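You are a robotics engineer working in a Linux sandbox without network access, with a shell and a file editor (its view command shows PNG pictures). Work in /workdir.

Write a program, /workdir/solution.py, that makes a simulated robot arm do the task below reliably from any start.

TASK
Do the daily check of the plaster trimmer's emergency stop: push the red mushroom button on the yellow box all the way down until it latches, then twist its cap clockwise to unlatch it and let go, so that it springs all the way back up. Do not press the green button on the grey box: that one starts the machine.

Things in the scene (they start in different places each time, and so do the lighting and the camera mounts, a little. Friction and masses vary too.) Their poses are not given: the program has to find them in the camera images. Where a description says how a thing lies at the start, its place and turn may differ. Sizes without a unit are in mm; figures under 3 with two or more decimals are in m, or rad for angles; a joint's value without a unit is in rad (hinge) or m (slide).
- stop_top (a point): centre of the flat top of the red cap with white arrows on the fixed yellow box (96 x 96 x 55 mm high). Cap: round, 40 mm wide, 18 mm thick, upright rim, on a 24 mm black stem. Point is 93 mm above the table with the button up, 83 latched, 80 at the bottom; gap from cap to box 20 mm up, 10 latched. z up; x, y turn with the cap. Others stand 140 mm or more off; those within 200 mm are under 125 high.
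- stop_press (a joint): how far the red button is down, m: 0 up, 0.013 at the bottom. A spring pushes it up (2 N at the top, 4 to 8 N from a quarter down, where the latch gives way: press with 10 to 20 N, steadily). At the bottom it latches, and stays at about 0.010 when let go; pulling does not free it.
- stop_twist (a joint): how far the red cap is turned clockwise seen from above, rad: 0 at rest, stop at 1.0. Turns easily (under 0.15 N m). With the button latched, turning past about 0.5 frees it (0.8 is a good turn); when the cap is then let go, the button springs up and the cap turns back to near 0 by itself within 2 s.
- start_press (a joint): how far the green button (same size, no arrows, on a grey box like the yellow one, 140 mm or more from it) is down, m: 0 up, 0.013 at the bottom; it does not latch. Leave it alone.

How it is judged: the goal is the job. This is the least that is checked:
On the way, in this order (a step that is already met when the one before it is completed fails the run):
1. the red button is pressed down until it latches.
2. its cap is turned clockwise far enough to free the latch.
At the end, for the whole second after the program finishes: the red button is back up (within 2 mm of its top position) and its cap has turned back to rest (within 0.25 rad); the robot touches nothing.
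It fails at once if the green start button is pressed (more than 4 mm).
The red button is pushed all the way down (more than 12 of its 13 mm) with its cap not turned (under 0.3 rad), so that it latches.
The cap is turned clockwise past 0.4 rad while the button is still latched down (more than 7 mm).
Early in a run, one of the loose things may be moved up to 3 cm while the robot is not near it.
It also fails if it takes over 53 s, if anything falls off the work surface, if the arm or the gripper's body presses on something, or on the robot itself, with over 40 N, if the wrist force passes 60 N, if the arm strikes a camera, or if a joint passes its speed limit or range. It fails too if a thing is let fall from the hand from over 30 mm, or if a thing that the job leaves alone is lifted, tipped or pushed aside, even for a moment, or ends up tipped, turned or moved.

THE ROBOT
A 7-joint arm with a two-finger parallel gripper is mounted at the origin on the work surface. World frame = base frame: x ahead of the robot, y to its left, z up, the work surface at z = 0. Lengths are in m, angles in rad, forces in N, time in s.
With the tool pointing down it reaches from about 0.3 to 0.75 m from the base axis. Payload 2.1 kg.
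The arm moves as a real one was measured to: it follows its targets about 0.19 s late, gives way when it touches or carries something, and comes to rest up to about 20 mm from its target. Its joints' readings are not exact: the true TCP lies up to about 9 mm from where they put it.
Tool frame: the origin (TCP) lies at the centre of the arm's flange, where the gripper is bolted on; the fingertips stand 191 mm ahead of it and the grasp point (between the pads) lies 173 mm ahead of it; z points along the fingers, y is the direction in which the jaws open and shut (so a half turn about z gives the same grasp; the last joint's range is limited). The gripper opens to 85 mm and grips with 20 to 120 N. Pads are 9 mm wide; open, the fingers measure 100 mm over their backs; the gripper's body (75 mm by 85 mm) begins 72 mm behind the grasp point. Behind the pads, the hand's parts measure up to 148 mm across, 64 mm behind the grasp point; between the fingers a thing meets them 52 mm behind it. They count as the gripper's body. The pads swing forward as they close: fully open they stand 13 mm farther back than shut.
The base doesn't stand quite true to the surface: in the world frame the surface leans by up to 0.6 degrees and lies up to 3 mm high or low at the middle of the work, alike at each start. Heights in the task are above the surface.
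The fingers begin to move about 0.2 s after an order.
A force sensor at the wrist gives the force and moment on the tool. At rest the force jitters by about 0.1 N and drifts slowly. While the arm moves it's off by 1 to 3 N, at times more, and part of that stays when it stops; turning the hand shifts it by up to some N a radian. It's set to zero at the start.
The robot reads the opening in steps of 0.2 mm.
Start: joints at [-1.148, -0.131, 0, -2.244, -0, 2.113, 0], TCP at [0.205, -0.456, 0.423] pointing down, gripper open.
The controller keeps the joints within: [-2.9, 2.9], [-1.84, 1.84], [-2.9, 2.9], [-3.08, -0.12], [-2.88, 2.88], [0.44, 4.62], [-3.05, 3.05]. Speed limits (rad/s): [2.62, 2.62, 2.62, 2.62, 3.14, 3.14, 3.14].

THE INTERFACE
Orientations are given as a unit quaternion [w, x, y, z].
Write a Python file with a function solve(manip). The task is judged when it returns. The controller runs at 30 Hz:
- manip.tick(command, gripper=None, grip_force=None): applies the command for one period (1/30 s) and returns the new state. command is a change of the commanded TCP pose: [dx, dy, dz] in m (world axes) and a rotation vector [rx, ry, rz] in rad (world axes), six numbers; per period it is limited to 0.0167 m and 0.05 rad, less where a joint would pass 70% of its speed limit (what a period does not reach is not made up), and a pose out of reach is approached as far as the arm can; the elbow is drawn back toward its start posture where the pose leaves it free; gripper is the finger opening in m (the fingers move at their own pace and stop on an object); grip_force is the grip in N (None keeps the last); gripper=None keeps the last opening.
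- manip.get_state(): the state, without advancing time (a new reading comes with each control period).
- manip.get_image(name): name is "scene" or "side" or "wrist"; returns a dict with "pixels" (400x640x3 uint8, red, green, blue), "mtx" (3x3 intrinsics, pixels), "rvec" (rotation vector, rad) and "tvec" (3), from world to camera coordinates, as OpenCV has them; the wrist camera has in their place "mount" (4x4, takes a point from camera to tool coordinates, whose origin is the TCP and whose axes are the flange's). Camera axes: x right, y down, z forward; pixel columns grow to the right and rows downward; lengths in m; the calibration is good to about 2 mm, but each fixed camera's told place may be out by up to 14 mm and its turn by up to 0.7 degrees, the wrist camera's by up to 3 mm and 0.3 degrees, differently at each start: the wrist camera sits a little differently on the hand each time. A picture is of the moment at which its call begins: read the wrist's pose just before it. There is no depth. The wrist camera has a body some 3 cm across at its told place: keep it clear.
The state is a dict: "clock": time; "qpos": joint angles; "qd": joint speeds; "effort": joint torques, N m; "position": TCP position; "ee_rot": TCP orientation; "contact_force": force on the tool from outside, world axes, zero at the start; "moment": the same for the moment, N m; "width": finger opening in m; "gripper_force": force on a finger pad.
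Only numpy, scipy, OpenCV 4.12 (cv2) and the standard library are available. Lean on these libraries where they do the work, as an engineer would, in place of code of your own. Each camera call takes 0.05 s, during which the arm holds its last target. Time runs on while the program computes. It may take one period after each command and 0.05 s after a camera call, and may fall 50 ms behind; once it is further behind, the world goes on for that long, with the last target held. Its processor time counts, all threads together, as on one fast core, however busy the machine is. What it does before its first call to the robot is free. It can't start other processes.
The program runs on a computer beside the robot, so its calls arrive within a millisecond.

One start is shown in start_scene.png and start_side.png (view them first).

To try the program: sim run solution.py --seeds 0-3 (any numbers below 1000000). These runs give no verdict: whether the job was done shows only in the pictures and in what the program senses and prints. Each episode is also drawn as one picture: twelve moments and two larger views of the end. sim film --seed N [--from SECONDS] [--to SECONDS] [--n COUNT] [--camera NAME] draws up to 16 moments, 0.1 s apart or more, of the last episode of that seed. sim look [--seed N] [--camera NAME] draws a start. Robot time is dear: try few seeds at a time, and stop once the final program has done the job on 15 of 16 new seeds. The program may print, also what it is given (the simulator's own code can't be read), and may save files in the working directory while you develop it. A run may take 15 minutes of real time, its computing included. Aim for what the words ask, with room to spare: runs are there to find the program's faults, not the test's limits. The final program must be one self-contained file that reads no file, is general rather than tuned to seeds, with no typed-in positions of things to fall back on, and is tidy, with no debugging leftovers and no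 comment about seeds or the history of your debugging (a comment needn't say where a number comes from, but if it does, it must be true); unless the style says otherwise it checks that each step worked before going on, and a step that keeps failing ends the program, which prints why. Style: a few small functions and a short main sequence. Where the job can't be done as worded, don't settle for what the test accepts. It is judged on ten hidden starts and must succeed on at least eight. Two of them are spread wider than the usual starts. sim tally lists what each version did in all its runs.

View /workdir/start_scene.png

View /workdir/start_side.png

```bash
cd /workdir; ls -la; sim --help; sim run --help; sim look --help
```

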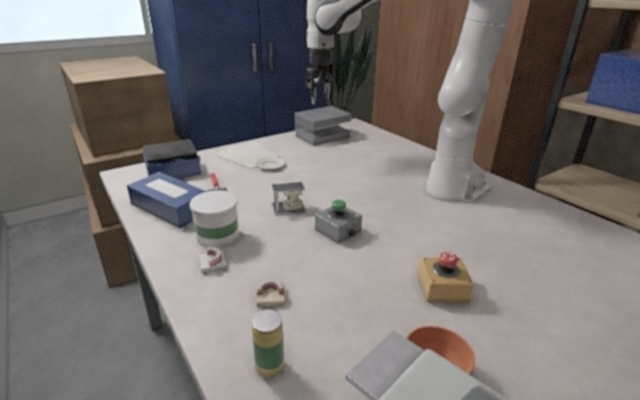

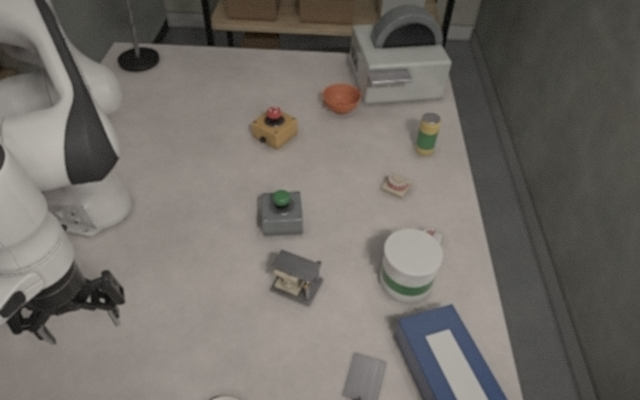

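```text
total 620
drwxr-xr-x  3 agent agent   4096 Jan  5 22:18 .
drwxr-xr-x 23 root  root    4096 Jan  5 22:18 ..
drwxr-xr-x  2 agent agent   4096 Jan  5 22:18 pics
-rw-r--r--  1 agent agent 317744 Jan  1  1970 start_scene.png
-rw-r--r--  1 agent agent 302023 Jan  1  1970 start_side.png
usage: sim [-h] {run,look,film,tally} ...

positional arguments:
  {run,look,film,tally}

options:
  -h, --help            show this help message and exit
usage: sim run [-h] [--seeds SEEDS] [--film] program

positional arguments:
  program

options:
  -h, --help     show this help message and exit
  --seeds SEEDS
  --film
usage: sim look [-h] [--seed SEED] [--camera CAMERA]

options:
  -h, --help       show this help message and exit
  --seed SEED
  --camera CAMERA
```

```bash
cd /workdir; for s in 1 2 3; do sim look --seed $s; done; sim look --seed 1 --camera wrist; ls pics; python3 -c "import cv2,scipy;print(cv2.__version__,scipy.__version__)"; nproc
```

```text
picture: /workdir/pics/look_1.png
picture: /workdir/pics/look_2.png
picture: /workdir/pics/look_3.png
picture: /workdir/pics/look_4.png
look_1.png
look_2.png
look_3.png
look_4.png
4.12.0 1.16.1
4
```

View /workdir/pics/look_1.png

View /workdir/pics/look_2.png

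View /workdir/pics/look_3.png

View /workdir/pics/look_4.png

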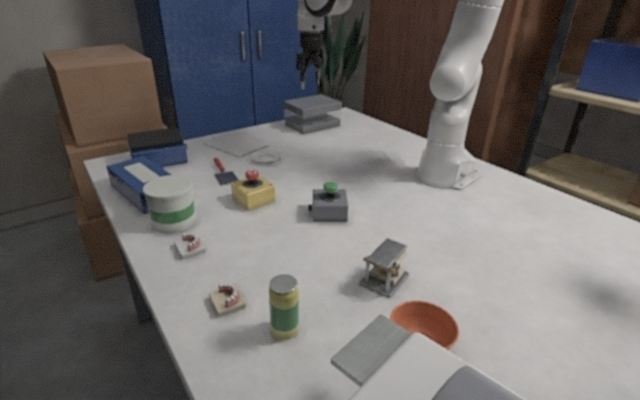

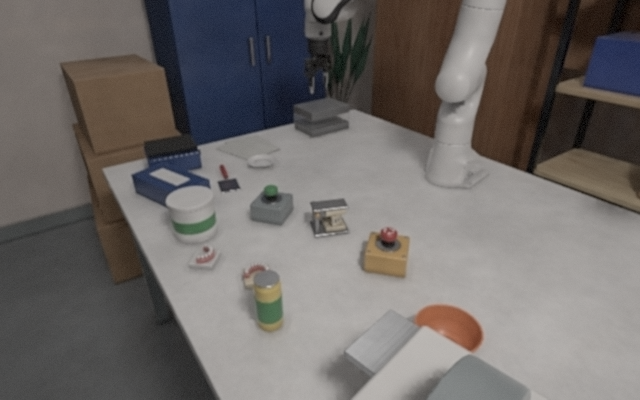

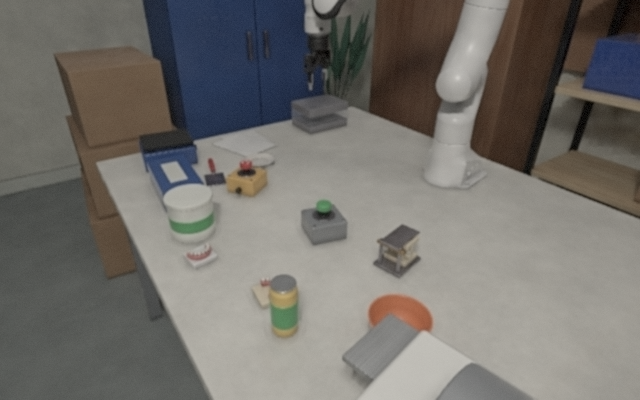

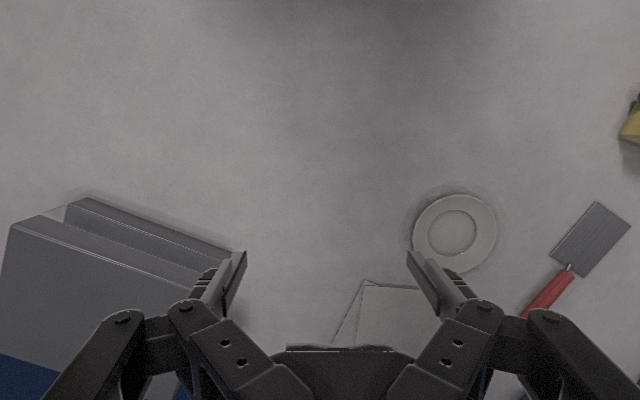

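```bash
cd /workdir; mkdir -p data; cat > probe.py <<'E'
import numpy as np, pickle, cv2, os
np.set_printoptions(precision=4,suppress=True,linewidth=150)
def solve(m):
    d={n:m.get_image(n) for n in ("scene","side","wrist")}; d['s']=m.get_state()
    k=abs(hash(tuple(np.ravel(d['scene']['tvec']))))%100000
    pickle.dump(d,open(f'/workdir/data/start_{k}.pkl','wb'))
    for n in ("scene","side"):
        R=cv2.Rodrigues(np.array(d[n]['rvec']))[0]; print(k,n,-R.T@np.ravel(d[n]['tvec']),np.ravel(d[n]['mtx']))
    print(d['wrist']['mtx'],d['wrist']['mount'],d['s'])
E
sim run probe.py --seeds 0-5; ls data
```

```text
seed 0: ran (1.45 s)
  peaks (forces smoothed over 0.04 s; joint_speed as a share of its limit): {'wrist_N': 0.04, 'joint_speed': 0.0}
  printed:
    70934 scene [1.0301 0.7681 0.6331] [406.7108   0.     308.4117   0.     406.7108 194.7326   0.       0.       1.    ]
    70934 side [ 0.5928 -0.8092  0.9149] [494.3474   0.     317.8631   0.     494.3474 192.2399   0.       0.       1.    ]
    [[320.5072   0.     311.9203]
     [  0.     320.5072 198.5974]
     [  0.       0.       1.    ]] [[ 0.0014  0.9641  0.2654 -0.0742]
     [-1.      0.0014  0.0003  0.0102]
     [-0.     -0.2654  0.9641  0.0193]
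     [ 0.      0.      0.      1.    ]] {'clock': 0.15, 'qpos': array([-1.148 , -0.1284,  0.    , -2.2448, -0.    ,  2.1127,  0.0001]), 'qd': array([-0.0006,  0.    ,  0.0004, -0.0003,  0.0009,  0.0015,  0.0008]), 'effort': array([  0.0735, -26.8503,  -0.0442,  23.5346,   0.6833,   2.5035,  -0.0282]), 'position': array([ 0.2052, -0.456 ,  0.4208]), 'ee_rot': array([-0.001 ,  0.8397, -0.543 , -0.0016]), 'contact_force': array([-0.0014,  0.0523, -0.0376]), 'moment': array([-0.0003, -0.0068, -0.002 ]), 'gripper_force': 0.0, 'width': 0.085466}
seed 1: ran (1.45 s)
  peaks (forces smoothed over 0.04 s; joint_speed as a share of its limit): {'wrist_N': 0.04, 'joint_speed': 0.0}
  printed:
    30525 scene [1.0362 0.7491 0.587 ] [406.7108   0.     308.4117   0.     406.7108 194.7326   0.       0.       1.    ]
    30525 side [ 0.5926 -0.7958  0.9303] [494.3474   0.     317.8631   0.     494.3474 192.2399   0.       0.       1.    ]
    [[320.5072   0.     311.9203]
     [  0.     320.5072 198.5974]
     [  0.       0.       1.    ]] [[ 0.0014  0.9641  0.2654 -0.0742]
     [-1.      0.0014  0.0003  0.0102]
     [-0.     -0.2654  0.9641  0.0193]
     [ 0.      0.      0.      1.    ]] {'clock': 0.15, 'qpos': array([-1.148 , -0.1284, -0.    , -2.2448, -0.0001,  2.1127,  0.    ]), 'qd': array([-0.0001, -0.0008, -0.0003,  0.0003, -0.0005,  0.0008,  0.0016]), 'effort': array([  0.0739, -26.8477,  -0.0352,  23.5254,   0.6887,   2.5035,  -0.0216]), 'position': array([ 0.2052, -0.456 ,  0.4208]), 'ee_rot': array([-0.001 ,  0.8397, -0.543 , -0.0016]), 'contact_force': array([ 0.0582, -0.0139,  0.0272]), 'moment': array([-0.0039,  0.0018, -0.006 ]), 'gripper_force': 0.0, 'width': 0.085466}
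seed 2: ran (1.45 s)
  peaks (forces smoothed over 0.04 s; joint_speed as a share of its limit): {'wrist_N': 0.04, 'joint_speed': 0.0}
  printed:
    36757 scene [1.0468 0.7808 0.6109] [406.7108   0.     308.4117   0.     406.7108 194.7326   0.       0.       1.    ]
    36757 side [ 0.5912 -0.7869  0.9535] [494.3474   0.     317.8631   0.     494.3474 192.2399   0.       0.       1.    ]
    [[320.5072   0.     311.9203]
     [  0.     320.5072 198.5974]
     [  0.       0.       1.    ]] [[ 0.0014  0.9641  0.2654 -0.0742]
     [-1.      0.0014  0.0003  0.0102]
     [-0.     -0.2654  0.9641  0.0193]
     [ 0.      0.      0.      1.    ]] {'clock': 0.15, 'qpos': array([-1.148 , -0.1283,  0.    , -2.2449, -0.    ,  2.1127, -0.    ]), 'qd': array([ 0.0005, -0.0002,  0.0008, -0.0003, -0.0004,  0.0002,  0.0011]), 'effort': array([  0.069 , -26.8511,  -0.0476,  23.5284,   0.6876,   2.5018,  -0.0137]), 'position': array([ 0.2052, -0.456 ,  0.4208]), 'ee_rot': array([-0.001 ,  0.8397, -0.543 , -0.0016]), 'contact_force': array([-0.0653, -0.0077,  0.0331]), 'moment': array([ 0.0007, -0.0044,  0.0008]), 'gripper_force': 0.0, 'width': 0.085466}
seed 3: ran (1.45 s)
  peaks (forces smoothed over 0.04 s; joint_speed as a share of its limit): {'wrist_N': 0.04, 'joint_speed': 0.0}
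  printed:
    40470 scene [1.0486 0.7671 0.6127] [406.7108   0.     308.4117   0.     406.7108 194.7326   0.       0.       1.    ]
    40470 side [ 0.5721 -0.7777  0.9195] [494.3474   0.     317.8631   0.     494.3474 192.2399   0.       0.       1.    ]
    [[320.5072   0.     311.9203]
     [  0.     320.5072 198.5974]
     [  0.       0.       1.    ]] [[ 0.0014  0.9641  0.2654 -0.0742]
     [-1.      0.0014  0.0003  0.0102]
     [-0.     -0.2654  0.9641  0.0193]
     [ 0.      0.      0.      1.    ]] {'clock': 0.15, 'qpos': array([-1.148 , -0.1283,  0.    , -2.2449,  0.    ,  2.1126, -0.    ]), 'qd': array([ 0.0003, -0.0001,  0.001 , -0.0006, -0.0004,  0.0006,  0.0012]), 'effort': array([  0.0664, -26.8483,  -0.039 ,  23.5252,   0.6776,   2.5086,  -0.0265]), 'position': array([ 0.2052, -0.456 ,  0.4208]), 'ee_rot': array([-0.0011,  0.8397, -0.543 , -0.0016]), 'contact_force': array([ 0.0135, -0.0636, -0.0625]), 'moment': array([ 0.0103,  0.0068, -0.004 ]), 'gripper_force': 0.0, 'width': 0.085466}
seed 4: ran (1.45 s)
  peaks (forces smoothed over 0.04 s; joint_speed as a share of its limit): {'wrist_N': 0.04, 'joint_speed': 0.0}
  printed:
    15837 scene [1.0453 0.7898 0.6193] [406.7108   0.     308.4117   0.     406.7108 194.7326   0.       0.       1.    ]
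    15837 side [ 0.6079 -0.8257  0.945 ] [494.3474   0.     317.8631   0.     494.3474 192.2399   0.       0.       1.    ]
    [[320.5072   0.     311.9203]
     [  0.     320.5072 198.5974]
     [  0.       0.       1.    ]] [[ 0.0014  0.9641  0.2654 -0.0742]
     [-1.      0.0014  0.0003  0.0102]
     [-0.     -0.2654  0.9641  0.0193]
     [ 0.      0.      0.      1.    ]] {'clock': 0.15, 'qpos': array([-1.148 , -0.1284,  0.    , -2.2449, -0.    ,  2.1127, -0.    ]), 'qd': array([ 0.001 , -0.0005,  0.0006,  0.0001,  0.0003,  0.0009,  0.0017]), 'effort': array([  0.0753, -26.8482,  -0.0388,  23.5301,   0.6861,   2.5089,  -0.0193]), 'position': array([ 0.2052, -0.456 ,  0.4208]), 'ee_rot': array([-0.001 ,  0.8398, -0.543 , -0.0016]), 'contact_force': array([ 0.1053, -0.0741,  0.141 ]), 'moment': array([-0.0118,  0.0023, -0.0065]), 'gripper_force': 0.0, 'width': 0.085466}
seed 5: ran (1.45 s)
  peaks (forces smoothed over 0.04 s; joint_speed as a share of its limit): {'wrist_N': 0.04, 'joint_speed': 0.0}
  printed:
    17302 scene [1.0402 0.761  0.6156] [406.7108   0.     308.4117   0.     406.7108 194.7326   0.       0.       1.    ]
    17302 side [ 0.5713 -0.7999  0.9402] [494.3474   0.     317.8631   0.     494.3474 192.2399   0.       0.       1.    ]
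    [[320.5072   0.     311.9203]
     [  0.     320.5072 198.5974]
     [  0.       0.       1.    ]] [[ 0.0014  0.9641  0.2654 -0.0742]
     [-1.      0.0014  0.0003  0.0102]
     [-0.     -0.2654  0.9641  0.0193]
     [ 0.      0.      0.      1.    ]] {'clock': 0.15, 'qpos': array([-1.148 , -0.1284, -0.    , -2.2449,  0.    ,  2.1126, -0.    ]), 'qd': array([-0.    ,  0.0006,  0.0011, -0.0004, -0.    ,  0.0006,  0.0013]), 'effort': array([  0.0693, -26.852 ,  -0.0403,  23.5232,   0.6826,   2.5038,  -0.0277]), 'position': array([ 0.2052, -0.456 ,  0.4208]), 'ee_rot': array([-0.0011,  0.8397, -0.543 , -0.0016]), 'contact_force': array([-0.1068, -0.162 ,  0.0881]), 'moment': array([-0.0083, -0.0016,  0.0012]), 'gripper_force': 0.0, 'width': 0.085466}
6 run
start_15837.pkl
start_17302.pkl
start_30525.pkl
start_36757.pkl
start_40470.pkl
start_70934.pkl
```

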